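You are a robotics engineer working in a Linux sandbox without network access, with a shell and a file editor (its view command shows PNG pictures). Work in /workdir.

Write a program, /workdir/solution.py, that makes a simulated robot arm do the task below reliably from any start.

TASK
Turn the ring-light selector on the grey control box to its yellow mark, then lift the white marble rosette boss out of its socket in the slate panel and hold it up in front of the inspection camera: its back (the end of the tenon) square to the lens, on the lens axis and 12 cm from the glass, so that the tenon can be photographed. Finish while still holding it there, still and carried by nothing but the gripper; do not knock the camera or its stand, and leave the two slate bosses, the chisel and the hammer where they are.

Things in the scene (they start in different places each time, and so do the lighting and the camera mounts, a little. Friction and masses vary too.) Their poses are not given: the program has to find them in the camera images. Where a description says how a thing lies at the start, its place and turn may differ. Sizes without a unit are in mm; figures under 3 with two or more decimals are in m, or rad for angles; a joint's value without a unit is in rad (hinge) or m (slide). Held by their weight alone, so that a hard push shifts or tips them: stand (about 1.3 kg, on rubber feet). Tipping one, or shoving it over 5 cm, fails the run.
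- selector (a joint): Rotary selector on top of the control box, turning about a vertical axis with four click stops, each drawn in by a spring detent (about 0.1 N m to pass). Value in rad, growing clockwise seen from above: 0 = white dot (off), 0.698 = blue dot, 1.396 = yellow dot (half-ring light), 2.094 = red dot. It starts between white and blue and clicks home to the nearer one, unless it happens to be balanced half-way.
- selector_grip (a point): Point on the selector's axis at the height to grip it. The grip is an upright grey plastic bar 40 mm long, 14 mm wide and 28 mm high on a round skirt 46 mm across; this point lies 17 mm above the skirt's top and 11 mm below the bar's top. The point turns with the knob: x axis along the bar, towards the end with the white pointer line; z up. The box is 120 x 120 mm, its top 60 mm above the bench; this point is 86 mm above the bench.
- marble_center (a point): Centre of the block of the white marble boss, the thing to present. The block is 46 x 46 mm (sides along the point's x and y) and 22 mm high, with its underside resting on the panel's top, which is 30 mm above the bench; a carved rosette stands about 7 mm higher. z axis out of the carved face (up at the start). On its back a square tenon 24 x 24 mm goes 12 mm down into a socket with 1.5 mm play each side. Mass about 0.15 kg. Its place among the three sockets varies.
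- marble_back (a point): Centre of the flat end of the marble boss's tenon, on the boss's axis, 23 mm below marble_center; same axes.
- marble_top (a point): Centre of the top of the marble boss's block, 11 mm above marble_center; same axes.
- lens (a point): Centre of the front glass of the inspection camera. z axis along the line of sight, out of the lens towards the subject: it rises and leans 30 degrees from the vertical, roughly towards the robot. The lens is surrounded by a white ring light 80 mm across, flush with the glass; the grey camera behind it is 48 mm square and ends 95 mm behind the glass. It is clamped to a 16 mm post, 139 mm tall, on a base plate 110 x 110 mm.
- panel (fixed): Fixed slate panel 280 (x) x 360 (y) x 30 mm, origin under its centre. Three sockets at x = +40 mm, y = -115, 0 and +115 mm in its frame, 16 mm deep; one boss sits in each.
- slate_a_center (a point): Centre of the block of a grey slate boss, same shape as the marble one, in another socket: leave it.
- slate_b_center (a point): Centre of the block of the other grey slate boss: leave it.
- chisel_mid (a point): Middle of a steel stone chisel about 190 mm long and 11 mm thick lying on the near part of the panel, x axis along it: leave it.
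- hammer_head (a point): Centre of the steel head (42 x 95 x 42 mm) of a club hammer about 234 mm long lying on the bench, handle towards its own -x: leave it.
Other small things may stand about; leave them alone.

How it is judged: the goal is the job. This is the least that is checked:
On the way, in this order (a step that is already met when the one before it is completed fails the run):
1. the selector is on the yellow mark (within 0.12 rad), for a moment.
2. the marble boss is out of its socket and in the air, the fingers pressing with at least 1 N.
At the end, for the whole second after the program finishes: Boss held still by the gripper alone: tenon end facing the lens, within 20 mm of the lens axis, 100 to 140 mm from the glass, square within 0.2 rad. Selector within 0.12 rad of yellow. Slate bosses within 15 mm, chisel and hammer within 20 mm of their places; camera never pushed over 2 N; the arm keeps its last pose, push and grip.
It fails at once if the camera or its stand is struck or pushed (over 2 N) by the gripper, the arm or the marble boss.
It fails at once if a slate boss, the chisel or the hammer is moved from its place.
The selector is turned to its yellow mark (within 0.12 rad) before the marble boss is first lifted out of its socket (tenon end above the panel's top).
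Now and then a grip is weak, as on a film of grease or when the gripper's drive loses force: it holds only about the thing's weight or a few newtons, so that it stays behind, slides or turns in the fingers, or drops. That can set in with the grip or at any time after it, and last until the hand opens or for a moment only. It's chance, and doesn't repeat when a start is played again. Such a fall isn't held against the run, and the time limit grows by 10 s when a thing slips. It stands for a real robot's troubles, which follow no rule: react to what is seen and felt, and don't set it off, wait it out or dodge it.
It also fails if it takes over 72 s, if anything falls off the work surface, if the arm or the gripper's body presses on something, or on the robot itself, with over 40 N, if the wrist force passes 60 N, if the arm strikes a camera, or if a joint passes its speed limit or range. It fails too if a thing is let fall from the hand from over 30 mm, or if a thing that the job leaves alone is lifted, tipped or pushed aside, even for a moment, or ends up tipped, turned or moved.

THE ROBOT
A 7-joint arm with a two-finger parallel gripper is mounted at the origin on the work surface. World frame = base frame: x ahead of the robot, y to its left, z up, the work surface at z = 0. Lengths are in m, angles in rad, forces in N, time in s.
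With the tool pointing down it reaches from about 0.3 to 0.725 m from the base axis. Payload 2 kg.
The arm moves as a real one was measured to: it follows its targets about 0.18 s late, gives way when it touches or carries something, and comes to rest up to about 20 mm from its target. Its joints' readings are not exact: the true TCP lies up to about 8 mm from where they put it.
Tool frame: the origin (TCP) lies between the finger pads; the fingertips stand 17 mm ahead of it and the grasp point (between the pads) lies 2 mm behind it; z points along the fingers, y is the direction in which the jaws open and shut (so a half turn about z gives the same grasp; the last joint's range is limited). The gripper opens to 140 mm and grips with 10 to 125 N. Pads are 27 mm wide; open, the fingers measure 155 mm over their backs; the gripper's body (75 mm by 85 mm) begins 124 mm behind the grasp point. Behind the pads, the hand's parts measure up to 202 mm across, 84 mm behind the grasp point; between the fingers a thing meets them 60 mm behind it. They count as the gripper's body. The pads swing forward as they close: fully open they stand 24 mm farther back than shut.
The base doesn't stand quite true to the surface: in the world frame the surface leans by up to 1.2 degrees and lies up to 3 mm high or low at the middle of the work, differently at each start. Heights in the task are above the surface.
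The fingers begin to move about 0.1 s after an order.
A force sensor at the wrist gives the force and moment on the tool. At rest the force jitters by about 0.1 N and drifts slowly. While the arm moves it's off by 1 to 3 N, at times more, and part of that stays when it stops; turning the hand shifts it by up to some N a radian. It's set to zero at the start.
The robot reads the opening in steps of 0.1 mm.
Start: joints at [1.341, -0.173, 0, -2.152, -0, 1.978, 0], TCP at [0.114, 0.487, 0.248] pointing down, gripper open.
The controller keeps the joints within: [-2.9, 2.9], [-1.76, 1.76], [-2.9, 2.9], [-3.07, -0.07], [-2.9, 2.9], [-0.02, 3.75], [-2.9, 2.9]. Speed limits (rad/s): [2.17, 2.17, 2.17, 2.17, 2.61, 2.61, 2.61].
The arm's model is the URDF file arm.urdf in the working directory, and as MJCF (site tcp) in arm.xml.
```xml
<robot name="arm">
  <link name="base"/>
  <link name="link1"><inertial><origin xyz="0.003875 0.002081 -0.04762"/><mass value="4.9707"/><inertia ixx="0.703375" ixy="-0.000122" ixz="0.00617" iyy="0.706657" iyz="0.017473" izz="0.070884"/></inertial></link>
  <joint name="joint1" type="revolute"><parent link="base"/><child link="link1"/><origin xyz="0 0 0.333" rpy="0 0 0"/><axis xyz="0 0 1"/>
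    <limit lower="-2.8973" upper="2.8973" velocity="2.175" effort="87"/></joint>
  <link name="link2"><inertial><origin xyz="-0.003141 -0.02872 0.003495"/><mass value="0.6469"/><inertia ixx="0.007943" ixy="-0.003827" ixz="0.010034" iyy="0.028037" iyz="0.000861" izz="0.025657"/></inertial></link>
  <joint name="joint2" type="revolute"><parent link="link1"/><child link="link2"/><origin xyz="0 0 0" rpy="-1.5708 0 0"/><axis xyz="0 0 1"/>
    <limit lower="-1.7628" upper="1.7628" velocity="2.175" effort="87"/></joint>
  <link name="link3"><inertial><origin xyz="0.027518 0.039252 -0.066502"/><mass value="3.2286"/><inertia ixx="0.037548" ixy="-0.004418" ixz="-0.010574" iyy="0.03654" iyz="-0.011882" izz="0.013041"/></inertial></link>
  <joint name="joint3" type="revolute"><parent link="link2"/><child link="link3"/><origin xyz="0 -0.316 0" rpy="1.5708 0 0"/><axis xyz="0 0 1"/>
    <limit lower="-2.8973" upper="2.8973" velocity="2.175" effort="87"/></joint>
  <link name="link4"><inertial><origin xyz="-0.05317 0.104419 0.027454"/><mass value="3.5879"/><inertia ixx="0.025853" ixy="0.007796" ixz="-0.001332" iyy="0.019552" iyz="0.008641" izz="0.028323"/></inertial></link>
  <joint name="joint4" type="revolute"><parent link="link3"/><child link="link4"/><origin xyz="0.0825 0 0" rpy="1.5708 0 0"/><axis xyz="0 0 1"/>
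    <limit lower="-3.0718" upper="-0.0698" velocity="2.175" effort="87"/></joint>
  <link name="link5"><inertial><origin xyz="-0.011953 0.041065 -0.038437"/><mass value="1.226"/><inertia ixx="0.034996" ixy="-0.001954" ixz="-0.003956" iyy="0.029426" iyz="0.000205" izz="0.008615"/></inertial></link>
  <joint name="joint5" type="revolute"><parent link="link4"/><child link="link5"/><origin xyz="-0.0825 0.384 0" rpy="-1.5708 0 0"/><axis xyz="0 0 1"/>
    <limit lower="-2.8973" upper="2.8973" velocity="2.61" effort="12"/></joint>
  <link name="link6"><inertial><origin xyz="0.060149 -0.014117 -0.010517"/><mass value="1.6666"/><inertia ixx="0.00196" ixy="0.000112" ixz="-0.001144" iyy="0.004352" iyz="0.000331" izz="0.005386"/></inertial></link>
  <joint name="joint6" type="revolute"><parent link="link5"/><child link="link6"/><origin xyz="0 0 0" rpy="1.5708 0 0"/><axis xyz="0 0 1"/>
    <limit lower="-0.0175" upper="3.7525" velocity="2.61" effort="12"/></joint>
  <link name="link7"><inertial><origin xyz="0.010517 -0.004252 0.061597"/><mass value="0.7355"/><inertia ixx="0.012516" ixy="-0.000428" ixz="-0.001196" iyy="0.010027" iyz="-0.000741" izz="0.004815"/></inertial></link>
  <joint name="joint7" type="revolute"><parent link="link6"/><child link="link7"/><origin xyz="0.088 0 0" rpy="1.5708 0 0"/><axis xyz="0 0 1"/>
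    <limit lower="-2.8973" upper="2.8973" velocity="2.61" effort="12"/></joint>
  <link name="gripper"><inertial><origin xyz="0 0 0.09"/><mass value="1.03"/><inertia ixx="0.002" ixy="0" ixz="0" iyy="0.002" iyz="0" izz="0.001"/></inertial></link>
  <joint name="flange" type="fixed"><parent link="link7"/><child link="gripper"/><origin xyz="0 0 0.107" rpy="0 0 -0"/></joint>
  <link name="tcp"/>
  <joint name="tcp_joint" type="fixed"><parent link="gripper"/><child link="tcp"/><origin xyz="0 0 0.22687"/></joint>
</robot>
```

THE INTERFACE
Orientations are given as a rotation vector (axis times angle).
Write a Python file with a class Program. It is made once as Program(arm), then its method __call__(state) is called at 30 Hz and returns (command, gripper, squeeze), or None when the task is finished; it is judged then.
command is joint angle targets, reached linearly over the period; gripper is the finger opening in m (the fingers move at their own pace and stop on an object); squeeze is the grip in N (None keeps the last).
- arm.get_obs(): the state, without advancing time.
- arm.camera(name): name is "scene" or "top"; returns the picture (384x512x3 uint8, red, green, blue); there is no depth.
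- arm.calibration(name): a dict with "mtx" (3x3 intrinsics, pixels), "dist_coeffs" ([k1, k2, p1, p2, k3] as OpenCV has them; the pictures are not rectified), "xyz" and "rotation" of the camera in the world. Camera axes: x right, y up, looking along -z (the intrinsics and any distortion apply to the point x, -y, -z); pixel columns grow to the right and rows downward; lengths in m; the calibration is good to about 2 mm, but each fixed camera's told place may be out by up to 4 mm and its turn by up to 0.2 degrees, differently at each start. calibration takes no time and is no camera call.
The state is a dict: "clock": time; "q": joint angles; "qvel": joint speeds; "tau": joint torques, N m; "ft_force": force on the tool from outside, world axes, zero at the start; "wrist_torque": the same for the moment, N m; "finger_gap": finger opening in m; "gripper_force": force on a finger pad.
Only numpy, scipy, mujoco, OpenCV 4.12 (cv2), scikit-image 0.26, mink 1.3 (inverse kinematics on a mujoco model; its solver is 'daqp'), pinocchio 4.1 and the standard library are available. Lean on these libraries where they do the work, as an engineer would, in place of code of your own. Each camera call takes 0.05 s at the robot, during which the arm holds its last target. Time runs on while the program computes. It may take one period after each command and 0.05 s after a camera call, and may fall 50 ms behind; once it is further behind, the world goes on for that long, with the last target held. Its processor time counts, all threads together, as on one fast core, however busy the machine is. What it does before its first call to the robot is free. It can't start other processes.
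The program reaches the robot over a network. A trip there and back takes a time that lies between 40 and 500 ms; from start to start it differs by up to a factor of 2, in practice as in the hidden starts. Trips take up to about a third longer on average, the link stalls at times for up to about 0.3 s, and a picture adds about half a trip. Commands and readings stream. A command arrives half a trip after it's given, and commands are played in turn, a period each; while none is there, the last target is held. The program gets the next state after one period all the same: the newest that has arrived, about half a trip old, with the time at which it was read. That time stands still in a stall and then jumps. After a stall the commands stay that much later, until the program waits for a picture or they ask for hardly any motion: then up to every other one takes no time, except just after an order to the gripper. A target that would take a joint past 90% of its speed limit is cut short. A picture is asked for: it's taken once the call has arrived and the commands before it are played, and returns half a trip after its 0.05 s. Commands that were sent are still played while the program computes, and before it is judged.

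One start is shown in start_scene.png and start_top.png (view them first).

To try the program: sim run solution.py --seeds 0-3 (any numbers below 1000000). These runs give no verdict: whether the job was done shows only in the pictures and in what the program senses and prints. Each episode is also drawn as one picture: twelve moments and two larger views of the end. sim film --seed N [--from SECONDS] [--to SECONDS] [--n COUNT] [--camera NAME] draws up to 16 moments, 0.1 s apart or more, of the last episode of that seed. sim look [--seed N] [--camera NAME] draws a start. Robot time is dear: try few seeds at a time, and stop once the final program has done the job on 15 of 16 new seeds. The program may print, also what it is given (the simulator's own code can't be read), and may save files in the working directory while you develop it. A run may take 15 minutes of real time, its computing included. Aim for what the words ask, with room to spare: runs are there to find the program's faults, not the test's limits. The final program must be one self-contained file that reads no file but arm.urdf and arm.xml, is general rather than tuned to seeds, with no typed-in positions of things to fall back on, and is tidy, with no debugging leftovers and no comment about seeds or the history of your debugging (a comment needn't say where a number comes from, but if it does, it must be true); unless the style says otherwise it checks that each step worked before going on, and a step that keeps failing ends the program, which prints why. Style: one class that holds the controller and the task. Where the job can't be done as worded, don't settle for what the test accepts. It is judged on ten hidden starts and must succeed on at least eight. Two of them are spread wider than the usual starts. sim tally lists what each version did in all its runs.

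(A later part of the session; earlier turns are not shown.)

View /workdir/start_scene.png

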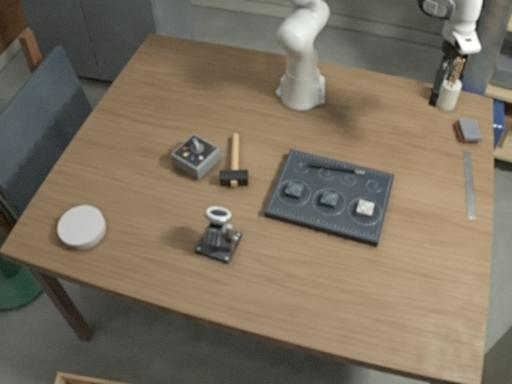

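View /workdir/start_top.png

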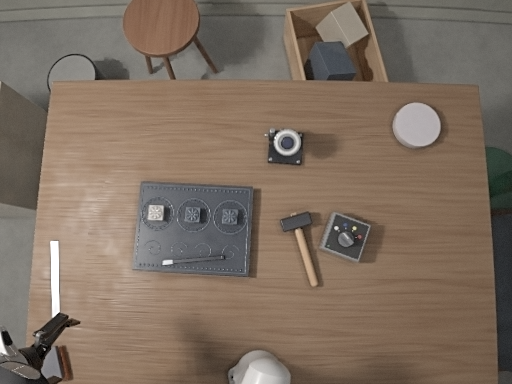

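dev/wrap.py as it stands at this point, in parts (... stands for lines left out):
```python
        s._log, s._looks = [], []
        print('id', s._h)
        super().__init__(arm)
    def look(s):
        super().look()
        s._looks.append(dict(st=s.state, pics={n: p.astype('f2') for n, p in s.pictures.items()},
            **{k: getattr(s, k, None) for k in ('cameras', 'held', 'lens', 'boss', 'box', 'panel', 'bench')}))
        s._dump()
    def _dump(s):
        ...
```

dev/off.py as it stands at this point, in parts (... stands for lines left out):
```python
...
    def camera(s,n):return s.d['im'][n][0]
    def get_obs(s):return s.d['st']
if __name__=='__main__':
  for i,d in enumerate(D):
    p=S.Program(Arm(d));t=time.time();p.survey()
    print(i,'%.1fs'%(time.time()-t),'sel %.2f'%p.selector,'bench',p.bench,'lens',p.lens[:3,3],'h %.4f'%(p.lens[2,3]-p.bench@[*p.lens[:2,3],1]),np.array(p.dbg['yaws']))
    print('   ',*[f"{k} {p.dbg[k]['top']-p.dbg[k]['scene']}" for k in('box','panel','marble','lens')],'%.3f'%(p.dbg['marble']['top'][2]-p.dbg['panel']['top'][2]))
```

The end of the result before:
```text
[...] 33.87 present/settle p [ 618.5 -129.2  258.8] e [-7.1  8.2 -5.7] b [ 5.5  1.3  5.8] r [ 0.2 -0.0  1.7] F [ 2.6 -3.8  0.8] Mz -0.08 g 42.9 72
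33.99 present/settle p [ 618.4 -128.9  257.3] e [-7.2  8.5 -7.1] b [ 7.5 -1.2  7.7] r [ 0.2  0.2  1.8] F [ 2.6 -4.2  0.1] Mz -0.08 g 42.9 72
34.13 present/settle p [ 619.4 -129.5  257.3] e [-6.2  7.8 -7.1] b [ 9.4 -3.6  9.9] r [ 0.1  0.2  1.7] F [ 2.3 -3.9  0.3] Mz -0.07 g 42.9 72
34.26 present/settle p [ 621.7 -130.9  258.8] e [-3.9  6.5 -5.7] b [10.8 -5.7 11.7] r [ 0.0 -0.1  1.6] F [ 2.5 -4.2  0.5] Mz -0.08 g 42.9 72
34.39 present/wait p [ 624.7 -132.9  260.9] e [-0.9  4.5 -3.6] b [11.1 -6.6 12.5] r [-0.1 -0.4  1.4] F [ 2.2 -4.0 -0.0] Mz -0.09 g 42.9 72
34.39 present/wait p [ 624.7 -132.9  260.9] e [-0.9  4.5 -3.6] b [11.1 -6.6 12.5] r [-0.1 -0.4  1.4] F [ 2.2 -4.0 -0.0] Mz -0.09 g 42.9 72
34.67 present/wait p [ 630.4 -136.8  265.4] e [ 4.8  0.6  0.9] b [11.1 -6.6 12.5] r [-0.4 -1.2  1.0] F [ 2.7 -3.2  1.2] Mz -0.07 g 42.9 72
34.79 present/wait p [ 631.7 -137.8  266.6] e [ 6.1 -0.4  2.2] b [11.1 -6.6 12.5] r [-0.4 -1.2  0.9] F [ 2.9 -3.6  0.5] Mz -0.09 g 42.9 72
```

```bash
cd /workdir; cat > solution.py <<'E'
"""Turn the ring-light selector to yellow, then present the marble boss to the inspection camera.

Things are found by matching simple drawings of them to the two camera pictures. Poses are 4 x 4
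matrices. The boss's frame is that of marble_center; `held` is that frame seen from the tool.
"""
from collections import deque

import cv2
import mink
import mujoco
import numpy as np
from scipy.optimize import least_squares
from scipy.spatial.transform import Rotation
from scipy.special import expit

RATE = 30
TIME_LIMIT = 72.0
CAMERAS = ("top", "scene")
X, Y, UP = np.eye(3)

# Selector and control box.
CLICK = 0.698
YELLOW = 2 * CLICK
BOX_TOP = 0.060
SKIRT_TOP = 0.069
BAR_TOP = 0.097
BAR_WIDTH = 0.014
KNOB_X = -0.008             # the knob's axis in the box's frame
WHITE_BEARING = np.pi / 3   # direction of the white dot in the box's frame

# Panel and bosses.
PANEL_TOP = 0.030
SOCKETS = [(0.04, y) for y in (-0.115, 0.0, 0.115)]
BLOCK = 0.046
HALF_HEIGHT = 0.011
TENON_END = 0.023
# The ways a loose boss can rest: tilt of its axis, and height of its centre.
UPRIGHT, LEANING, ON_SIDE, FACE_DOWN = (0.0, 0.023), (0.829, 0.0244), (np.pi / 2, 0.023), (np.pi, 0.018)

# Inspection camera.
LENS_HEIGHT = 0.136
LENS_LEAN = np.pi / 6
STAND_OFF = 0.12

# Arm and hand.
POSTURE = np.array([0.0, 0.0, 0.0, -2.0, 0.0, 2.0, 0.0])
TRAVEL_HEIGHT = 0.25
JOINT_SPEED = 1.45
TOUCH_FORCE = 5.0
KNOB_OPENING, KNOB_SQUEEZE = 0.056, 30.0
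BOSS_OPENING, BOSS_SQUEEZE = 0.074, 70.0

# Rough colours; the fits work out the true ones.
WOOD, SLATE, MARBLE, HANDLE = (155, 118, 88), (78, 84, 92), (190, 187, 177), (205, 165, 120)
GREY, DARK, WHITE, GLASS = (125, 125, 125), (55, 55, 55), (215, 215, 210), (62, 64, 88)
DOTS = [WHITE, (65, 85, 160), (205, 200, 120), (175, 75, 75)]


def pose(position=(0, 0, 0), rotvec=(0, 0, 0)):
    result = np.eye(4)
    result[:3, :3] = cv2.Rodrigues(np.array(rotvec, float))[0]
    result[:3, 3] = position
    return result


def turned(rotvec):
    return pose(rotvec=rotvec)


def moved(frame, points):
    return np.asarray(points) @ frame[:3, :3].T + frame[:3, 3]


def turn_between(start, end):
    """Rotation vector, in the outer frame's axes, from one pose to another."""
    return Rotation.from_matrix(end[:3, :3] @ start[:3, :3].T).as_rotvec()


def angle_between(first, second):
    return np.arccos(np.clip(first @ second, -1, 1))


def rectangle(length, width, z, x=0.0, y=0.0):
    return np.array([[x + i * length / 2, y + j * width / 2, z]
                     for i, j in ((1, 1), (-1, 1), (-1, -1), (1, -1))])


def disc(diameter, z, x=0.0, y=0.0, corners=16):
    angles = np.arange(corners) * 2 * np.pi / corners
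    return np.c_[x + diameter / 2 * np.cos(angles), y + diameter / 2 * np.sin(angles), np.full(corners, z)]


def lump(colour, length, width, bottom, top, x=0.0, y=0.0):
    """A cuboid drawn as one layer."""
    return [(np.r_[rectangle(length, width, bottom, x, y), rectangle(length, width, top, x, y)], colour)]


def cuboid(colour, length, width, bottom, top, x=0.0, y=0.0):
    """A cuboid drawn as its outline and then its six faces."""
    low, high = rectangle(length, width, bottom, x, y), rectangle(length, width, top, x, y)
    sides = [np.array([low[i - 1], low[i], high[i], high[i - 1]]) for i in range(4)]
    return [(points, colour) for points in [np.r_[low, high], *sides, low[::-1], high]]


def placed(frame, layers):
    return [(moved(frame, points), colour) for points, colour in layers]


class Program:
    """The task is a generator that yields once a period; __call__ steps it and servos the arm."""

    def __init__(self, arm):
        model = mujoco.MjModel.from_xml_path("arm.xml")
        self.joint_range = model.jnt_range + [0.1, -0.1]
        self.kinematics = mink.Configuration(model)
        self.limits = [mink.ConfigurationLimit(model)]
        self.reach_task = mink.FrameTask("tcp", "site", 1.0, 0.3, lm_damping=0.1)
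        self.posture_task = mink.PostureTask(model, 2e-3)
        self.posture_task.set_target(POSTURE)

        self.arm = arm
        self.state = arm.get_obs()
        self.home = self.target = np.array(self.state["q"])
        self.recent_targets = deque([self.target] * 24, 24)
        self.recent_forces = deque(maxlen=3)
        self.trim, self.trimming = np.zeros(7), True
        self.opening, self.squeeze = KNOB_OPENING, KNOB_SQUEEZE

        self.cameras = {name: self.camera_model(arm.calibration(name)) for name in CAMERAS}
        self.pictures, self.backdrop = {}, {}
        self.bench = np.zeros(3)        # its height is bench @ (x, y, 1)
        self.box = self.panel = self.lens = self.boss = self.held = None
        self.selector = self.socket = None
        self.obstacles = {}
        self.reading_error = np.zeros(3)  # where the joints put the tool, less where the cameras do
        self.steps = self.task()

    # ---------------------------------------------------------------- the task

    def task(self):
        self.survey()
        yield from self.set_selector()
        for _ in range(5):
            trouble = (yield from self.pick_boss()) or (yield from self.present_boss())
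            if not trouble:
                print(f"Done after {self.state['clock']:.1f} s: selector on yellow, boss held before the lens.")
                return
            print(f"At {self.state['clock']:.1f} s {trouble}; trying again.")
            if self.holding():
                yield from self.set_down()
            yield from self.go_home()
            self.find_boss()
        raise RuntimeError("the boss could not be brought before the lens in five tries")

    def set_selector(self):
        """Turn the selector until the cameras, with the hand away over the boss, show it on yellow."""
        tip_height = SKIRT_TOP + 0.011
        for _ in range(4):
            gap = yield from self.turn_knob(tip_height)
            if abs(gap - BAR_WIDTH) > 0.006:
                tip_height += 0.007 if gap > BAR_WIDTH else -0.008  # met the skirt, or passed over the bar
            self.opening = BOSS_OPENING
            yield from self.travel(self.plan_grasp())
            yield from self.come_to_rest(0.3)
            self.look()
            if not self.views_of_dial():
                yield from self.go_home()
            self.selector = self.read_selector(self.views_of_dial() or CAMERAS)
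            if abs(self.selector - YELLOW) < CLICK / 3:
                return
            print(f"The selector stands at {self.selector:.2f} rad; trying again.")
        raise RuntimeError("the selector would not go to yellow")

    def turn_knob(self, tip_height):
        """Grip the bar, turn it to yellow and let go. Returns the gap that the fingers closed to."""
        turn = self.selector - YELLOW
        knob = self.box @ pose((KNOB_X, 0, tip_height - BOX_TOP + self.tip_length(BAR_WIDTH)),
                               (WHITE_BEARING - self.selector) * UP)
        grasps = [knob @ turned(half * UP) @ turned(np.pi * X) for half in (0, np.pi)]
        grasp = min(grasps, key=lambda g: abs(self.seed_for(g @ turned(-turn / 2 * UP))[6]))
        self.opening = KNOB_OPENING
        yield from self.travel(grasp)
        yield from self.move_line(pose(0.035 * UP) @ grasp)
        yield from self.settle(0.006)
        blocked = yield from self.feel_along(grasp, 0.04)
        if not blocked:
            yield from self.settle(0.004, 1.2)
        free = yield from self.grip(KNOB_SQUEEZE)
        gap = self.state["finger_gap"]
        if abs(gap - BAR_WIDTH) < 0.006:
            yield from self.comply(self.line(self.tcp(self.target) @ turned(-turn * UP), turn_speed=0.8), free)
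            yield from self.comply([self.tcp(self.target)] * (RATE // 2), free)
        yield from self.release(KNOB_OPENING)
        return gap

    def pick_boss(self):
        """Grasp the boss and lift it. Returns what went wrong, if anything."""
        grasp = self.plan_grasp()
        forward = grasp[:3, 2]
        self.opening = BOSS_OPENING
        yield from self.travel(pose(-0.1 * forward) @ grasp)
        if forward[2] > -0.99:
            yield from self.move_line(pose(-0.1 * forward) @ grasp)
        yield from self.move_line(pose(-0.04 * forward) @ grasp)
        yield from self.settle(0.005)

        # At a socket the fingertips feel for the panel, which gives the height of the grasp exactly.
        seated = self.socket is not None
        touched = yield from self.feel_along(pose((0.03 if seated else 0.0) * forward) @ grasp, 0.03)
        if not touched:
            yield from self.settle(0.004, 1.2)
        short = (grasp[:3, 3] - self.tcp()[:3, 3]) @ forward
        if short > 0.013 or (seated and not touched):
            yield from self.move_line(pose(-0.1 * forward) @ grasp)
            return "the fingers did not get down beside the boss"
        if seated:
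            tips = self.tcp()[2, 3] - self.tip_length(BOSS_OPENING)
            self.reading_error[2] = tips - (self.boss[2, 3] - HALF_HEIGHT)

        for _ in range(3):
            free = yield from self.grip(BOSS_SQUEEZE)
            if self.firm():
                break
            yield from self.release(BOSS_OPENING)
        else:
            yield from self.move_line(pose(-0.1 * forward) @ grasp)
            return "the fingers got no firm grip on the boss"
        self.held = self.squared_by_pads(np.linalg.inv(self.tcp()) @ pose(self.reading_error) @ self.boss)

        start = self.tcp(self.target)
        yield from self.comply(self.line(pose(0.03 * UP) @ start, 0.04), free)
        self.trimming = True
        yield from self.move_line(pose(0.03 * UP - 0.08 * forward) @ start)
        return None if self.holding() else "the boss slipped out as it was lifted"

    def present_boss(self):
        """Hold the boss before the lens and see that it stays there. Returns what went wrong, if anything."""
        plan = self.plan_presentation()
        if plan is None:
            return "the boss is held the wrong way round to be shown"
        yield from self.travel(pose(self.reading_error) @ plan @ np.linalg.inv(self.held))
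        for _ in range(4):
            yield from self.move_line(pose(self.reading_error) @ plan @ np.linalg.inv(self.held))
            yield from self.settle(0.003)
            self.trimming = False
            yield from self.come_to_rest(0.5)
            if not self.holding():
                return "the boss slipped out of the hand"
            slid, twisted = self.measure_held()
            can_regrasp = self.state["clock"] < TIME_LIMIT - 22
            if can_regrasp and not self.firm():
                return "the grip went weak"
            if can_regrasp and (slid > 0.008 or twisted > 0.15):
                return "the boss shifted in the fingers"
            shown = np.linalg.inv(self.lens) @ pose(-self.reading_error) @ self.tcp() @ self.held
            miss = np.linalg.norm(moved(shown, -TENON_END * UP) - STAND_OFF * UP)
            print(f"Tenon {1000 * miss:.0f} mm from its place, {angle_between(shown[:3, 2], UP):.2f} rad off square.")
            yield
            if self.holding() and miss < 0.007 and angle_between(shown[:3, 2], UP) < 0.08:
                return None
        raise RuntimeError("the boss would not settle before the lens")

    def set_down(self):
        """Put the boss on a bare part of the bench, as nearly upright as the grasp allows."""
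        place = self.plan_setting_down()
        yield from self.travel(place)
        yield from self.move_line(pose(0.035 * UP) @ place)
        yield from self.come_to_rest(0.3)
        touched = yield from self.feel_along(pose(-0.035 * UP) @ place, 0.03)
        if self.holding() and not touched:
            raise RuntimeError("found no bench to set the boss down on")
        yield from self.release(BOSS_OPENING + 0.01)
        yield from self.move_line(pose(-0.07 * place[:3, 2]) @ self.tcp(self.target))

    def go_home(self):
        """Get the arm out of both pictures and take them."""
        yield from self.rise()
        yield from self.move_joints(self.home)
        yield from self.come_to_rest(0.3)
        self.look()

    # ---------------------------------------------------------------- controller

    def __call__(self, state):
        fresh = state["clock"] > self.state["clock"]
        self.state = state
        self.recent_forces.append(state["ft_force"])
        try:
            next(self.steps)
        except StopIteration:
            return None
        except RuntimeError as reason:
            print(f"Stopped: {reason}.")
            return None
        if self.trimming and fresh:
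            self.update_trim()
        self.recent_targets.append(self.target)
        return self.target + self.trim, self.opening, self.squeeze

    def update_trim(self):
        """Integrate away the error that friction and load leave.

        The link's delay varies, so the error is taken to the nearest of the recent targets.
        """
        errors = np.array(self.recent_targets) - self.state["q"]
        if np.abs(self.state["qvel"]).max() > 0.35:
            self.trim *= 1 - 1.0 / RATE
        else:
            error = errors[np.linalg.norm(errors, axis=1).argmin()]
            self.trim = np.clip(self.trim + 1.6 / RATE * np.clip(error, -0.04, 0.04), -0.1, 0.1)

    def tcp(self, q=None):
        """Pose of the tool at the given joint angles, by default the measured ones."""
        self.kinematics.update(self.state["q"] if q is None else q)
        return self.kinematics.get_transform_frame_to_world("tcp", "site").as_matrix()

    def force(self):
        return np.mean(self.recent_forces, axis=0)

    def holding(self):
        return self.opening == 0 and self.state["finger_gap"] > 0.015

    def firm(self):
        """Whether the pads press properly on two opposite sides of the block."""
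        return abs(self.state["finger_gap"] - BLOCK) < 0.007 and self.state["gripper_force"] > BOSS_SQUEEZE / 2

    @staticmethod
    def tip_length(opening):
        """How far the fingertips stand ahead of the TCP; the pads swing back as they open."""
        return 0.017 - 0.1 + np.sqrt(0.1 ** 2 - (opening / 2 - 0.005) ** 2)

    @staticmethod
    def seed_for(goal):
        """Joint angles from which to solve for a tool pose: base towards it, last joint roughly right."""
        q = POSTURE.copy()
        q[0] = np.arctan2(goal[1, 3], goal[0, 3])
        yaw = np.arctan2(goal[1, 0] + goal[0, 1], goal[0, 0] - goal[1, 1])
        q[6] = np.clip((q[0] - yaw + np.pi) % (2 * np.pi) - np.pi, -2.7, 2.7)
        return q

    def solve(self, goal, seed=None, iterations=25):
        """Joint angles for a tool pose, or None if it is out of reach."""
        self.kinematics.update(self.seed_for(goal) if seed is None else seed)
        self.reach_task.set_target(mink.SE3.from_matrix(goal))
        for _ in range(iterations):
            step = mink.solve_ik(self.kinematics, [self.reach_task, self.posture_task], 1.0, "daqp", 1e-4,
                                 limits=self.limits)
            self.kinematics.integrate_inplace(step, 1.0)
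            if np.abs(step).max() < 2e-3:
                break
        q = self.kinematics.q.copy()
        error = np.abs(self.reach_task.compute_error(self.kinematics))
        inside = np.all((q > self.joint_range[:, 0]) & (q < self.joint_range[:, 1]))
        return q if inside and error[:3].max() < 2e-3 and error[3:].max() < 0.02 else None

    def aim(self, goal):
        """Make a nearby tool pose this period's target."""
        q = self.solve(goal, self.target, 3)
        if q is None:
            raise RuntimeError(f"the arm cannot reach {np.round(goal[:3, 3], 3)}")
        step = q - self.target
        self.target = self.target + step / max(1.0, np.abs(step).max() * RATE / JOINT_SPEED)

    @staticmethod
    def ramp(duration):
        """Minimum-jerk progress from 0 to 1, one value a period."""
        u = np.linspace(0, 1, int(max(duration, 0.2) * RATE) + 1)[1:]
        return u ** 3 * (10 - 15 * u + 6 * u * u)

    def move_joints(self, goal):
        start = self.target
        distance = np.abs(goal - start).max()
        for share in self.ramp(max(np.sqrt(1.5 * distance), 1.875 * distance / JOINT_SPEED)):
            self.target = start + share * (goal - start)
            yield

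    def line(self, goal, speed=0.16, turn_speed=0.6):
        """Poses along a straight line from the present target, one a period."""
        start = self.tcp(self.target)
        offset, turn = goal[:3, 3] - start[:3, 3], turn_between(start, goal)
        distance = np.linalg.norm(offset)
        for share in self.ramp(max(distance / speed, 2.2 * np.sqrt(distance), np.linalg.norm(turn) / turn_speed)):
            step = turned(share * turn) @ start
            step[:3, 3] = start[:3, 3] + share * offset
            yield step

    def move_line(self, goal):
        for step in self.line(goal):
            self.aim(step)
            yield

    @staticmethod
    def above(goal):
        return pose(max(0.0, TRAVEL_HEIGHT - goal[2, 3]) * UP) @ goal

    def rise(self):
        self.trimming = True
        here = self.tcp(self.target)
        if here[2, 3] < TRAVEL_HEIGHT - 0.02:
            yield from self.move_line(self.above(here))

    def travel(self, goal):
        """Rise to a height that clears everything, and swing over the goal."""
        q = self.solve(self.above(goal))
        if q is None:
            raise RuntimeError(f"the arm cannot get over {np.round(goal[:3, 3], 3)}")
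        yield from self.rise()
        yield from self.move_joints(q)

    def settle(self, tolerance, timeout=2.5):
        """Wait, for a time at most, until the measured tool pose has reached its target."""
        self.trimming = True
        goal, good = self.tcp(self.target), 0
        for _ in range(round(timeout * RATE)):
            now = self.tcp()
            near = (np.linalg.norm(goal[:3, 3] - now[:3, 3]) < tolerance
                    and np.linalg.norm(turn_between(now, goal)) < 8 * tolerance)
            good = good + 1 if near else 0
            if good >= 4:
                return
            yield

    def come_to_rest(self, least):
        """Wait for some time, and then until the arm has stopped."""
        for period in range(2 * RATE):
            if period > least * RATE and np.abs(self.state["qvel"]).max() < 0.03:
                return
            yield

    def feel_along(self, goal, speed):
        """Move slowly to a pose, and rest lightly against whatever is met. Returns whether anything was."""
        start, free = self.tcp(self.target), self.force()
        offset = goal[:3, 3] - start[:3, 3]
        length = np.linalg.norm(offset)
        direction = offset / length
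        for progress in np.arange(0, length + 0.4 * speed, speed / RATE):
            if (free - self.force()) @ direction > TOUCH_FORCE:
                self.trimming = False
                reached = (self.tcp()[:3, 3] - start[:3, 3]) @ direction
                yield from self.move_line(pose(reached * direction) @ start)
                yield from self.come_to_rest(0.4)
                return True
            self.aim(pose(min(progress, length) * direction) @ start)
            yield
        return False

    def comply(self, poses, free):
        """Follow poses while giving way sideways to what the hand holds; `free` is the unloaded force."""
        self.trimming = False
        give = np.zeros(3)
        for goal in poses:
            load = self.force() - free
            if np.linalg.norm(load) > 35:
                raise RuntimeError("the hand is jammed")
            push = load * (X + Y)
            give += push * max(0.0, 1 - 2.0 / (np.linalg.norm(push) + 1e-9)) * 0.0012 / RATE
            self.aim(pose(give) @ goal)
            yield

    def grip(self, squeeze):
        """Close the fingers, letting the hand centre itself on what they meet. Returns the unloaded force."""
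        free, gap = self.force(), self.state["finger_gap"]
        self.opening, self.squeeze = 0.0, squeeze
        for _ in range(RATE):
            if self.state["finger_gap"] < gap - 0.003:
                break
            yield
        yield from self.comply([self.tcp(self.target)] * round(0.7 * RATE), free)
        return free

    def release(self, opening):
        self.opening = opening
        for _ in range(2 * RATE):
            if self.state["finger_gap"] > opening - 0.003:
                return
            yield
        raise RuntimeError("the fingers do not open")

    # ---------------------------------------------------------------- planning

    def bench_height(self, point):
        return self.bench @ (point[0], point[1], 1)

    def hand_spheres(self, opening):
        """Centres (in the tool's frame) and radii of spheres that fill the hand and wrist."""
        half, tip = opening / 2, self.tip_length(opening)
        fingers = [(x, side * (half + 0.004), tip - back, 0.006)
                   for x in (-0.008, 0.008) for side in (-1, 1) for back in np.arange(0.006, 0.07, 0.012)]
        links = [(0, side * (0.025 + 0.8 * half), z, 0.02) for side in (-1, 1) for z in (-0.07, -0.095, -0.12)]
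        body = [(0, 0, -0.155, 0.048), (0, 0, -0.2, 0.048), (0, 0, -0.28, 0.09)]
        spheres = np.array(fingers + links + body)
        return spheres[:, :3], spheres[:, 3]

    def clearances(self, points, radii):
        """Least distance from some spheres to each obstacle."""
        result = {}
        for name, (frame, size) in self.obstacles.items():
            beyond = np.abs((points - frame[:3, 3]) @ frame[:3, :3]) - np.array(size) / 2
            distance = np.linalg.norm(np.maximum(beyond, 0), axis=1) + np.minimum(beyond.max(axis=1), 0)
            result[name] = (distance - radii).min()
        return result

    def risk(self, tools, opening):
        """A cost for how near the hand comes to things at some poses; infinite if it is too near."""
        centres, radii = self.hand_spheres(opening)
        points = np.vstack([moved(pose(-self.reading_error) @ tool, centres) for tool in tools])
        cost = 0.0
        for name, distance in self.clearances(points, np.tile(radii, len(tools))).items():
            least, wanted = {"fixed": (-0.004, 0.0), "loose": (0.0, 0.015), "stand": (0.008, 0.03)}[name[0]]
            cost += np.inf if distance < least else 60 * max(0.0, wanted - distance)
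        return cost

    def first_reachable(self, options):
        """Of (cost, tool poses, result) options, the result of the cheapest that the arm can do."""
        for cost, tools, result in sorted(options, key=lambda option: option[0]):
            if not np.isfinite(cost):
                break
            q = None
            for tool in [self.above(tools[0]), *tools]:
                q = self.solve(tool, q)
                if q is None or np.any((q < self.joint_range[:, 0] + 0.1) | (q > self.joint_range[:, 1] - 0.1)):
                    break
            else:
                return result
        return None

    def awkwardness(self, tool):
        """A cost for turning the last joint far, and for pointing the tool back at the base."""
        outward = tool[:2, 3] / np.linalg.norm(tool[:2, 3])
        return 0.08 * abs(self.seed_for(tool)[6]) + 0.5 * max(0.0, -tool[:2, 2] @ outward)

    def plan_grasp(self):
        """A tool pose with the pads on two sides of the block, pointing as nearly along the tenon as can be."""
        centre, options = self.boss[:3, 3], []
        for jaw in (sign * self.boss[:3, axis] for axis in (0, 1) for sign in (1, -1)):
            if abs(jaw[2]) > 0.5:
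                continue
            down = jaw * jaw[2] - UP
            down /= np.linalg.norm(down)
            for lean in [0.0] if self.socket is not None else np.linspace(-0.8, 0.8, 11):
                forward = Rotation.from_rotvec(lean * jaw).apply(down)
                tool = pose(centre + self.reading_error - (self.tip_length(BLOCK) - HALF_HEIGHT) * forward)
                tool[:3, :3] = np.c_[np.cross(jaw, forward), jaw, forward]
                way_in = [pose(-back * forward) @ tool for back in (0.1, 0.07, 0.04, 0.02, 0.0)]
                skew = angle_between(forward, -self.boss[:3, 2])
                cost = (self.risk([self.above(way_in[0]), *way_in], BOSS_OPENING) + self.awkwardness(tool)
                        + 0.8 * skew + 0.3 * abs(lean))
                options.append((cost, [way_in[0], tool], tool))
        grasp = self.first_reachable(options)
        if grasp is None:
            raise RuntimeError("the hand cannot get at the boss without touching something else")
        return grasp

    @staticmethod
    def squared_by_pads(held):
        """The boss's pose in the hand once the pads have centred it and lie flat on its sides."""
        normal = held[:3, np.abs(held[1, :2]).argmax()]
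        result = held.copy()
        result[:3, :3] = Rotation.align_vectors([Y], [normal * np.sign(normal[1])])[0].as_matrix() @ held[:3, :3]
        result[1, 3] = 0
        return result

    def plan_presentation(self):
        """The boss's pose before the lens, spun so that the scene camera sees it between the fingers."""
        if angle_between(self.held[:3, 2], -UP) > 1.75:
            return None
        options = []
        for spin in np.arange(0, 2 * np.pi, np.pi / 18):
            boss = self.lens @ pose((STAND_OFF + TENON_END) * UP, spin * UP)
            tool = pose(self.reading_error) @ boss @ np.linalg.inv(self.held)
            view = self.cameras["scene"]["pose"][:3, 3] - boss[:3, 3]
            view = tool[:3, :3].T @ view / np.linalg.norm(view)
            cost = (self.risk([tool], BLOCK) + self.awkwardness(tool) + 0.5 * angle_between(tool[:3, 2], -UP)
                    + abs(view[1]) + 3 * max(0.0, -view[2] - 0.7))
            options.append((cost, [tool], boss))
        return self.first_reachable(options)

    def plan_setting_down(self):
        """A tool pose that rests the held boss on bare wood, away from everything else."""
        self.add_hammer()
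        spots = np.array([(radius * np.cos(bearing), radius * np.sin(bearing), 0.0)
                          for radius in np.arange(0.4, 0.66, 0.04) for bearing in np.arange(-1.1, 0.9, 0.08)])
        spots[:, 2] = [self.bench_height(spot) for spot in spots]
        things = {name: shape for name, shape in self.obstacles.items() if name != ("fixed", "bench")}
        warmth = self.backdrop["top"][..., 3]
        wood = np.median(warmth[tuple(self.workspace_pixels(0.0, 4).T[::-1])])
        coldest = cv2.erode(np.ascontiguousarray(warmth), np.ones((41, 41), np.uint8))

        def badness(spot):
            distances = self.clearances(spot[None], 0.0)
            column, row = np.round(self.project(self.cameras["top"], spot)[0]).astype(int)
            return (np.linalg.norm((spot - self.tcp(self.target)[:3, 3])[:2]) + 2 * abs(np.hypot(*spot[:2]) - 0.48)
                    + 20 * max(0.0, 0.13 - min(distances[name] for name in things))
                    + (coldest[row, column] < 0.4 * wood))

        options = []
        for spot in sorted(spots, key=badness)[:3]:
            for rank, (tilt, height) in enumerate((UPRIGHT, ON_SIDE, FACE_DOWN)):
                for yaw in np.arange(0, 2 * np.pi, np.pi / 4):
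                    for spin in np.arange(4) * np.pi / 2:
                        boss = pose(spot + height * UP, yaw * UP) @ turned(tilt * Y) @ turned(spin * UP)
                        tool = pose(self.reading_error) @ boss @ np.linalg.inv(self.held)
                        lean = angle_between(tool[:3, 2], -UP)
                        if lean < 0.95 and abs(tool[2, 1]) < 0.3:
                            cost = (badness(spot) + 2 * rank + 0.3 * lean + self.awkwardness(tool)
                                    + self.risk([pose(0.02 * UP) @ tool], BOSS_OPENING + 0.01)
                                    + 0.5 * max(0.0, boss[:2, 2] @ spot[:2] / np.hypot(*spot[:2])))
                            options.append((cost, [tool], tool))
        place = self.first_reachable(options)
        if place is None:
            raise RuntimeError("there is nowhere to set the boss down")
        return place

    # ---------------------------------------------------------------- cameras

    @staticmethod
    def camera_model(calibration):
        frame = pose(calibration["xyz"], calibration["rotation"]) @ turned(np.pi * X)
        return {"pose": frame, "mtx": np.array(calibration["mtx"], float),
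                "dist": np.array(calibration["dist_coeffs"], float)}

    @staticmethod
    def project(camera, points):
        local = (np.reshape(points, (-1, 3)) - camera["pose"][:3, 3]) @ camera["pose"][:3, :3]
        return cv2.projectPoints(local, np.zeros(3), np.zeros(3), camera["mtx"], camera["dist"])[0][:, 0]

    @staticmethod
    def unproject(camera, pixels, height):
        """Where the rays through pixels meet a level plane."""
        flat = cv2.undistortPoints(np.reshape(pixels, (-1, 1, 2)).astype(float), camera["mtx"], camera["dist"])
        rays = np.c_[flat[:, 0], np.ones(len(flat))] @ camera["pose"][:3, :3].T
        eye = camera["pose"][:3, 3]
        return eye + rays * (height - eye[2]) / rays[:, 2:]

    @staticmethod
    def with_warmth(colours):
        """Add a channel that tells wood from everything else, in light and shade alike."""
        colours = np.asarray(colours, np.float32)
        warmth = 600 * (colours[..., :1] - colours[..., 2:]) / (colours.sum(axis=-1, keepdims=True) + 20)
        return np.concatenate([colours, warmth], axis=-1)

    def look(self, names=CAMERAS):
        for name in names:
            picture = cv2.GaussianBlur(self.arm.camera(name).astype(np.float32), (0, 0), 0.6)
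            self.pictures[name] = self.with_warmth(picture)

    def coverage(self, name, layers, pixels):
        """Share of each pixel taken by each layer, and last by the background.

        A layer is the convex outline of some points, painted over the layers before it.
        One of four points is a face, seen only from the side where they run anticlockwise.
        """
        pixels = np.float32(pixels)
        shares = np.zeros((len(layers) + 1, len(pixels)), np.float32)
        shares[-1] = 1
        corners = self.project(self.cameras[name], np.vstack([points for points, _ in layers]))
        outlines = np.split(corners.astype(np.float32), np.cumsum([len(points) for points, _ in layers])[:-1])
        for index, outline in reversed(list(enumerate(outlines))):
            is_face = len(outline) == 4
            if is_face and cv2.contourArea(outline, True) > -0.5:
                continue
            hull = cv2.convexHull(outline)[:, 0]
            edges = np.roll(hull, -1, axis=0) - hull
            normals = edges[:, ::-1] * np.float32([-1, 1]) / (np.hypot(*edges.T)[:, None] + 1e-9)
            depth = (normals @ pixels.T - (normals * hull).sum(axis=1)[:, None]) / 0.55
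            shares[index] = shares[-1] * (expit(depth).prod(axis=0) if is_face else expit(depth.min(axis=0)))
            shares[-1] -= shares[index]
        return shares

    def patch(self, name, layers, margin):
        """The pixels (column, row) in and around the picture of some layers."""
        corners = self.project(self.cameras[name], np.vstack([points for points, _ in layers]))
        mask = np.zeros(self.pictures[name].shape[:2], np.uint8)
        cv2.fillConvexPoly(mask, cv2.convexHull(np.round(corners).astype(np.int32)), 1)
        mask = cv2.dilate(mask, cv2.getStructuringElement(cv2.MORPH_ELLIPSE, (2 * margin + 1,) * 2))
        return np.argwhere(mask)[:, ::-1]

    def around(self, name, point, reach):
        return self.project(self.cameras[name], point) + np.mgrid[-reach:reach + 1, -reach:reach + 1].reshape(2, -1).T

    def search(self, name, layers, anchor, allowed, margin, background=WOOD, shrink=1, picture=None):
        """Slide a drawing of the layers over a picture, both made `shrink` times smaller.

        Returns the best correlation and the pixel, among the allowed ones, where it puts the anchor.
        """
        pixels = self.patch(name, layers, margin)
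        colours = self.with_warmth([colour for _, colour in layers] + [background])
        corner = pixels.min(axis=0)
        columns, rows = (pixels - corner).T
        drawing = np.full((rows.max() + 1, columns.max() + 1, 4), colours[-1], np.float32)
        drawing[rows, columns] = self.coverage(name, layers, pixels).T @ colours
        mask = np.zeros(drawing.shape[:2], np.float32)
        mask[rows, columns] = 1
        picture, drawing, mask = (cv2.resize(image, None, fx=1 / shrink, fy=1 / shrink, interpolation=cv2.INTER_AREA)
                                  for image in (self.pictures[name] if picture is None else picture, drawing, mask))
        offset = self.project(self.cameras[name], anchor)[0] - corner
        size = np.array(drawing.shape[1::-1])
        places = np.round((allowed - offset) / shrink).astype(int)
        places = places[np.all((places >= 0) & (places + size <= picture.shape[1::-1]), axis=1)]
        if not len(places):
            return 0.0, allowed[0]
        low, high = places.min(axis=0), places.max(axis=0) + size
        match = cv2.matchTemplate(picture[low[1]:high[1], low[0]:high[0]], drawing, cv2.TM_CCOEFF_NORMED, mask=mask)
        scores = np.nan_to_num(match[places[:, 1] - low[1], places[:, 0] - low[0]], posinf=0.0)
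        return scores.max(), places[scores.argmax()] * shrink + offset

    def misfit(self, name, layers, pixels):
        """What is left of a patch once each layer and the background have their best colours."""
        shares = self.coverage(name, layers, pixels)
        seen = self.pictures[name][pixels[:, 1], pixels[:, 0]]
        behind = self.backdrop[name][pixels[:, 1], pixels[:, 0]] if self.backdrop else seen.mean(axis=0)
        rough = shares[:-1].T @ self.with_warmth([colour for _, colour in layers]) + shares[-1:].T * behind
        basis = np.vstack([shares, shares[-1] * (pixels - pixels.mean(axis=0)).T / 20])
        gram, rest = basis @ basis.T, seen - rough
        on_layer = np.diag(np.arange(len(basis)) < len(layers))
        errors = []
        for channels, trust in ((slice(0, 3), 0.3), (slice(3, 4), 5.0)):  # warmth varies less with the light
            change = np.linalg.solve(gram + 0.01 * np.eye(len(basis)) + trust * on_layer, basis @ rest[:, channels])
            errors += [(basis.T @ change - rest[:, channels]).ravel(), np.sqrt(trust) * change[:len(layers)].ravel()]
        return np.concatenate(errors)

    def fit(self, patches, model, guess, scale, rounds=10):
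        """Adjust the parameters of model(parameters, camera) -> layers to match patches of the pictures.

        Returns the parameters and the cost of what stays unmatched.
        """
        guess, scale = np.array(guess, float), np.array(scale, float)

        def residual(change):
            return np.concatenate([self.misfit(name, model(guess + change * scale, name), pixels)
                                   for name, pixels in patches.items()])

        def jacobian(change):
            base = residual(change)
            return np.stack([(residual(change + step) - base) / 0.05 for step in 0.05 * np.eye(len(guess))], 1)

        found = least_squares(residual, np.zeros(len(guess)), jacobian, loss="soft_l1", f_scale=10,
                              max_nfev=rounds, ftol=1e-3)
        return guess + found.x * scale, found.cost

    # ---------------------------------------------------------------- what the things look like

    @staticmethod
    def dial_layers():
        """The top of the control box, about its centre."""
        bearings = WHITE_BEARING - CLICK * np.arange(4)
        dots = [(disc(0.013, 0, KNOB_X + 0.043 * np.cos(bearing), 0.043 * np.sin(bearing), 8), colour)
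                for bearing, colour in zip(bearings, DOTS)]
        skirt = disc(0.046, SKIRT_TOP - BOX_TOP, KNOB_X)
        return [(rectangle(0.12, 0.12, 0), GREY), (rectangle(0.106, 0.106, 0), DARK), *dots,
                (np.r_[skirt, disc(0.046, 0, KNOB_X)], GREY), (skirt, GREY)]

    def box_layers(self, value):
        top = BAR_TOP - BOX_TOP
        bar = cuboid(GREY, 0.04, BAR_WIDTH, SKIRT_TOP - BOX_TOP, top) + [(rectangle(0.018, 0.004, top, 0.01), WHITE)]
        return (cuboid(GREY, 0.12, 0.12, -BOX_TOP, 0)[:-1] + self.dial_layers()
                + placed(pose(KNOB_X * X, (WHITE_BEARING - value) * UP), bar))

    @staticmethod
    def ring_layers():
        """The ring light and the glass, about the lens, leaning towards -x."""
        body = np.r_[disc(0.068, 0), disc(0.08, -0.006), disc(0.068, -0.014)]
        return placed(turned(-LENS_LEAN * Y), [(body, WHITE), (disc(0.052, 0), GREY), (disc(0.04, 0), GLASS)])

    def raised_stand_layers(self):
        """The inspection camera and its post, about the lens."""
        body = lump(DARK, 0.048, 0.048, -0.095, -0.04) + [(np.r_[disc(0.04, -0.04), disc(0.04, -0.01)], DARK)]
        foot, head = (disc(0.016, z - LENS_HEIGHT, 0.033, 0.047, 8) for z in (0.01, 0.139))
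        return placed(turned(-LENS_LEAN * Y), body) + [(np.r_[foot, head], GREY), (head, WHITE)] + self.ring_layers()

    def stand_layers(self):
        screws = [(disc(0.01, 0.013 - LENS_HEIGHT, 0.022 + x, y, 8), GREY)
                  for x in (-0.045, 0.045) for y in (-0.045, 0.045)]
        return lump(DARK, 0.11, 0.11, -LENS_HEIGHT, 0.01 - LENS_HEIGHT, 0.022) + screws + self.raised_stand_layers()

    def boss_layers(self, frame, name):
        """The marble boss at a pose, its parts in the order in which they hide each other from a camera."""
        rosette = [(np.r_[disc(0.04, HALF_HEIGHT), disc(0.026, HALF_HEIGHT + 0.005)], MARBLE)]
        parts = [cuboid(MARBLE, 0.024, 0.024, -TENON_END, -HALF_HEIGHT),
                 cuboid(MARBLE, BLOCK, BLOCK, -HALF_HEIGHT, HALF_HEIGHT), rosette]
        if (self.cameras[name]["pose"][:3, 3] - frame[:3, 3]) @ frame[:3, 2] < 0:
            parts.reverse()
        return placed(frame, sum(parts, []))

    # ---------------------------------------------------------------- finding the things

    def workspace_pixels(self, height, spacing):
        """Pixels of the top picture that show places the hand could get at."""
        rows, columns = self.pictures["top"].shape[:2]
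        pixels = np.mgrid[:columns:spacing, :rows:spacing].reshape(2, -1).T
        points = self.unproject(self.cameras["top"], pixels, height)
        radius = np.hypot(points[:, 0], points[:, 1])
        return pixels[(radius > 0.25) & (radius < 0.9) & (points[:, 0] > 0.1)]

    def find(self, what, layers, height, yaws, margin, shrink, picture=None):
        """Search the whole workspace for a thing; return its rough x, y and yaw."""
        allowed = self.workspace_pixels(height, shrink)
        anchor = self.unproject(self.cameras["top"], allowed.mean(axis=0), height)[0]
        found = [(*self.search("top", placed(pose(anchor, yaw * UP), layers), anchor, allowed, margin,
                               shrink=shrink, picture=picture), yaw) for yaw in yaws]
        score, pixel, yaw = max(found, key=lambda match: match[0])
        if score < 0.4:
            raise RuntimeError(f"the {what} is not to be seen")
        return np.r_[self.unproject(self.cameras["top"], pixel, height)[0, :2], yaw]

    def locate(self, name, layers, height, guess, background=WOOD, turn=0.05, margin=3):
        """Refine x, y and yaw of a thing at a known height in one picture."""
        def model(place, _=None):
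            return placed(pose((place[0], place[1], height), place[2] * UP), layers)

        anchor = np.r_[guess[:2], height]
        _, pixel = self.search(name, model(guess), anchor, self.around(name, anchor, 6), margin, background)
        start = np.r_[self.unproject(self.cameras[name], pixel, height)[0, :2], guess[2]]
        return self.fit({name: self.patch(name, model(start), margin)}, model, start, (0.003, 0.003, turn))[0]

    def locate_in_both(self, layers, height, guess, **options):
        top = self.locate("top", layers, height, guess, **options)
        return {"top": top, "scene": self.locate("scene", layers, height, top, **options)}

    def adjust(self, sightings, heights):
        """Bring the cameras into agreement on things at known heights above the slightly tilted bench.

        Corrects the cameras' poses, sets the bench's plane and returns the things' positions.
        """
        seen = {name: self.project(self.cameras[name], [np.r_[s[name][:2], h] for s, h in zip(sightings, heights)])
                for name in CAMERAS}
        rough = np.array([sighting["top"][:2] for sighting in sightings])
        with_prior = 15 + len(heights)

        def unpack(p):
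            """The unknowns are in units of how far each is likely to be out."""
            cameras = {name: dict(self.cameras[name],
                                  pose=self.cameras[name]["pose"] @ pose(0.0025 * change[:3], 0.0017 * change[3:]))
                       for name, change in zip(CAMERAS, p[:12].reshape(2, 6))}
            slope = 0.01 * p[12:14]
            plane = np.r_[slope, 0.0025 * p[14] - slope @ rough.mean(axis=0)]
            places = rough + 0.003 * p[with_prior:].reshape(-1, 2)
            return cameras, plane, np.c_[places, places @ plane[:2] + plane[2] + heights + 0.0015 * p[15:with_prior]]

        def residual(p):
            cameras, _, points = unpack(p)
            errors = [(self.project(cameras[name], points) - seen[name]).ravel() / 0.3 for name in CAMERAS]
            return np.concatenate([*errors, p[:with_prior]])

        best = least_squares(residual, np.zeros(with_prior + rough.size), loss="soft_l1", f_scale=2, max_nfev=10)
        self.cameras, self.bench, points = unpack(best.x)
        return points

    def survey(self):
        """Find the control box, the panel, the marble boss and the lens."""
        self.look()
        guess = self.find("control box", self.dial_layers(), BOX_TOP, np.arange(-np.pi, np.pi, np.pi / 16), 2, 2)
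        box = self.locate_in_both(self.dial_layers(), BOX_TOP, guess, margin=1)

        slab = lump(SLATE, 0.28, 0.36, -PANEL_TOP, 0)
        guess = self.find("panel", slab, PANEL_TOP, np.arange(-np.pi / 2, np.pi / 2, np.pi / 24), 12, 4)
        panel = self.locate_in_both(slab, PANEL_TOP, guess, turn=0.02, margin=5)

        boss_top = PANEL_TOP + 2 * HALF_HEIGHT
        sockets = moved(pose((*panel["top"][:2], boss_top), panel["top"][2] * UP), [(x, y, 0) for x, y in SOCKETS])
        self.socket = np.argmax([cv2.getRectSubPix(self.pictures["top"][..., 1], (9, 9), tuple(pixel)).mean()
                                 for pixel in self.project(self.cameras["top"], sockets)])
        block = lump(MARBLE, BLOCK, BLOCK, -2 * HALF_HEIGHT, 0) + [(rectangle(BLOCK, BLOCK, 0), MARBLE)]
        marble = self.locate_in_both(block, boss_top, np.r_[sockets[self.socket, :2], panel["top"][2]],
                                     background=SLATE)

        guess = self.find("inspection camera", self.ring_layers(), LENS_HEIGHT, [0.0], 2, 1)
        anchor = np.r_[guess[:2], LENS_HEIGHT]
        guess[2] = max(np.arange(-1.3, 1.3, 0.1), key=lambda yaw: sum(
            self.search(name, placed(pose(anchor, yaw * UP), self.stand_layers()), anchor,
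                        self.around(name, anchor, 6), 2)[0] for name in CAMERAS))
        stand = self.locate_in_both(self.stand_layers(), LENS_HEIGHT, guess)
        lens = {name: self.locate(name, self.ring_layers(), LENS_HEIGHT, stand[name], turn=1e-6) for name in CAMERAS}

        self.dbg = dict(box=box, panel=panel, marble=marble, lens=lens, yaws=[stand[n][2] for n in CAMERAS])
        points = self.adjust([box, panel, marble, lens], [BOX_TOP, PANEL_TOP, boss_top, LENS_HEIGHT])
        self.box = pose(points[0], box["top"][2] * UP)
        self.panel = pose(points[1], panel["top"][2] * UP)
        self.boss = pose(points[2] - HALF_HEIGHT * UP, marble["top"][2] * UP)
        self.lens = pose(points[3], (stand["top"][2] + stand["scene"][2]) / 2 * UP) @ turned(-LENS_LEAN * Y)
        self.selector = self.read_selector(CAMERAS)
        self.list_obstacles()

        # Keep the pictures, with the marble boss painted out, to show what lies behind it later.
        for name, picture in self.pictures.items():
            columns, rows = self.patch(name, self.boss_layers(self.boss, name), 2).T
            nearby = self.patch(name, self.boss_layers(self.boss, name), 16)
            self.backdrop[name] = picture.copy()
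            self.backdrop[name][rows, columns] = np.median(picture[nearby[:, 1], nearby[:, 0]], axis=0)

    def list_obstacles(self):
        """Cuboids (pose, size) round what the hand must keep off, keyed by how touchy each is and its name."""
        stand = self.lens @ turned(LENS_LEAN * Y)
        bench = pose((0, 0, self.bench[2]), (self.bench[1], -self.bench[0], 0))
        self.obstacles = {
            ("fixed", "bench"): (bench @ pose(-0.5 * UP), (3, 3, 1)),
            ("fixed", "panel"): (self.panel @ pose(-0.05 * UP), (0.28, 0.36, 0.1)),
            ("fixed", "box"): (self.box @ pose(-0.05 * UP), (0.12, 0.12, 0.1)),
            ("loose", "knob"): (self.box @ pose((KNOB_X, 0, 0.018)), (0.04, 0.04, 0.038)),
            ("stand", "plate"): (stand @ pose((0.022, 0, 0.005 - LENS_HEIGHT)), (0.11, 0.11, 0.012)),
            ("stand", "post"): (stand @ pose((0.033, 0.055, 0.07 - LENS_HEIGHT)), (0.024, 0.045, 0.14)),
            ("stand", "ring"): (self.lens @ pose(-0.007 * UP), (0.08, 0.08, 0.014)),
            ("stand", "camera"): (self.lens @ pose(-0.05 * UP), (0.048, 0.048, 0.09)),
        }
        for index, (x, y) in enumerate(SOCKETS):
            if index != self.socket:
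                self.obstacles["loose", f"slate boss {index}"] = (self.panel @ pose((x, y, 0.015)), (0.048, 0.048, 0.03))

    def add_hammer(self):
        """Add the hammer and the chisel to the obstacles; they matter only once the boss is loose."""
        if ("loose", "hammer head") in self.obstacles:
            return
        hammer = lump(HANDLE, 0.19, 0.024, -0.012, 0.008, -0.115) + lump(DARK, 0.042, 0.095, -0.021, 0.021)
        x, y, yaw = self.find("hammer", hammer, 0.021, np.arange(-np.pi, np.pi, np.pi / 24), 4, 2,
                              self.backdrop["top"])
        head = pose((x, y, self.bench_height((x, y)) + 0.021), yaw * UP)
        self.obstacles["loose", "hammer head"] = (head, (0.048, 0.1, 0.042))
        self.obstacles["loose", "hammer handle"] = (head @ pose((-0.115, 0, -0.003)), (0.2, 0.034, 0.036))

        chisel = lump(DARK, 0.16, 0.012, -0.005, 0.005, -0.015) + lump(GREY, 0.03, 0.015, -0.002, 0.002, 0.08)
        near_part = moved(self.panel, np.mgrid[-0.125:-0.02:0.003, -0.1:0.1:0.003, 0.005:0.006].reshape(3, -1).T)
        anchor, allowed = near_part.mean(axis=0), self.project(self.cameras["top"], near_part)
        frames = [pose(anchor) @ turned(turn_between(np.eye(4), self.panel) + (side * np.pi / 2 + skew) * UP)
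                  for side in (1, -1) for skew in np.arange(-0.5, 0.5, 0.04)]
        _, pixel, frame = max(((*self.search("top", placed(frame, chisel), anchor, allowed, 3, SLATE,
                                             picture=self.backdrop["top"]), frame) for frame in frames),
                              key=lambda match: match[0])
        frame[:3, 3] = self.unproject(self.cameras["top"], pixel, anchor[2])[0]
        self.obstacles["loose", "chisel"] = (frame, (0.2, 0.016, 0.012))

    def views_of_dial(self):
        """The cameras from which the arm does not hide the top of the control box."""
        def in_view(name):
            columns, rows = self.patch(name, placed(self.box, self.dial_layers()), 0).T
            now, before = (pictures[name][rows, columns, 1] for pictures in (self.pictures, self.backdrop))
            return np.corrcoef(now, before)[0, 1] > 0.7
        return [name for name in CAMERAS if in_view(name)]

    def read_selector(self, names):
        knob = [(disc(0.056, 0, KNOB_X), GREY), (disc(0.046, BAR_TOP - BOX_TOP, KNOB_X), GREY)]
        patches = {name: self.patch(name, placed(self.box, knob), 1) for name in names}

        def error(value):
            layers = placed(self.box, self.box_layers(value))
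            return sum(np.log(np.mean(self.misfit(name, layers, pixels) ** 2)) for name, pixels in patches.items())
        return min(np.arange(-0.2, 3 * CLICK + 0.2, CLICK / 12), key=error)

    def floor_under(self, point):
        """Height of the broad surface under a point."""
        heights = [self.bench_height(point)]
        for key in (("fixed", "panel"), ("fixed", "box"), ("stand", "plate")):
            frame, size = self.obstacles[key]
            if np.all(np.abs(moved(np.linalg.inv(frame), point)[:2]) < np.array(size[:2]) / 2):
                heights.append(frame[2, 3] + size[2] / 2)
        return max(heights)

    def find_boss(self):
        """Find where the marble boss lies now, and which way up, from what is new in the pictures."""
        self.add_hammer()
        whiter = self.pictures["top"][..., 2] - self.backdrop["top"][..., 2]
        allowed = self.workspace_pixels(0.03, 1)
        blob = cv2.GaussianBlur(np.clip(whiter, -20, 70), (0, 0), 4)[allowed[:, 1], allowed[:, 0]]
        if blob.max() < 15:
            raise RuntimeError("the marble boss is not to be seen")
        pixel = allowed[blob.argmax()]
        centre = self.unproject(self.cameras["top"], pixel, 0.04)[0]
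        floor = self.floor_under(centre)
        centre = self.unproject(self.cameras["top"], pixel, floor + 0.025)[0]

        patches = {}
        stand = placed(self.lens @ turned(LENS_LEAN * Y), self.raised_stand_layers())
        for name in CAMERAS:
            pixels = self.patch(name, placed(pose(centre), [(np.r_[disc(0.075, -0.02), disc(0.075, 0.02)], GREY)]), 3)
            pixels = pixels[self.coverage(name, stand, pixels)[-1] > 0.9]
            if len(pixels) > 50:
                patches[name] = pixels

        def resting(place, rest):
            return pose((place[0], place[1], floor + rest[1]), place[2] * UP) @ turned(rest[0] * Y)

        fits = []
        seated = (0.0, HALF_HEIGHT)
        socket = min(moved(self.panel, [(x, y, 0) for x, y in SOCKETS]), key=lambda s: np.linalg.norm(s - centre))
        at_socket = np.linalg.norm((socket - centre)[:2]) < 0.008
        for rest in [UPRIGHT, LEANING, ON_SIDE, FACE_DOWN] + [seated] * int(at_socket):
            def model(place, name, rest=rest):
                return self.boss_layers(resting(place, rest), name)
            yaws = np.arange(0, 2 * np.pi if rest in (LEANING, ON_SIDE) else np.pi / 2, np.pi / 8)
            tries = [self.fit(patches, model, (*centre[:2], yaw), (0.003, 0.003, 0.1), 2) for yaw in yaws]
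            for place, _ in sorted(tries, key=lambda attempt: attempt[1])[:2]:
                place, cost = self.fit(patches, model, place, (0.003, 0.003, 0.1))
                fits.append((cost, rest, resting(place, rest)))
        self.dbg = fits
        _, rest, self.boss = min(fits, key=lambda attempt: attempt[0])
        self.socket = 0 if rest == seated else None

    def measure_held(self):
        """Correct the boss's pose in the hand from the scene picture. Returns how far it slid and turned."""
        self.look(["scene"])
        return 0.0, 0.0
E
python - <<'E'
s=open('/workdir/dev/wrap.py').read()
s=s.replace("def look(s):","def look(s, names=CAMERAS):").replace("super().look()","super().look(names)").replace("'panel', 'bench')","'panel', 'bench', 'socket', 'reading_error')")
open('/workdir/dev/wrap.py','w').write(s)
s=open('/workdir/dev/off.py').read()
s=s.replace("    print('   ',","    t=time.time();g=p.plan_grasp();t1=time.time();p.held=np.linalg.inv(g)@p.boss;b=p.plan_presentation();t2=time.time();pl=p.plan_setting_down();t3=time.time();print('   plan',np.array([t1-t,t2-t1,t3-t2]),p.solve(g),p.solve(b@np.linalg.inv(p.held)),pl[:3,3])\n    import v;OUT.append(v.crop(p,'top',[.5,0,0],150,500,sum([S.placed(f,S.lump(0,z[0],z[1],-z[2]/2,z[2]/2)) for k,(f,z) in p.obstacles.items() if k[0]!='fixed']+[S.placed(pl,S.lump(0,.04,.04,0,.01))],[])))\n    print('   ',").replace("  for i,d in enumerate(D):","  OUT=[]\n  for i,d in enumerate(D):")+"  save('dev/a.png',grid(OUT,4))\n"
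open('/workdir/dev/off.py','w').write(s)
E
cd dev;export OMP_NUM_THREADS=1 OPENBLAS_NUM_THREADS=1; python off.py
```

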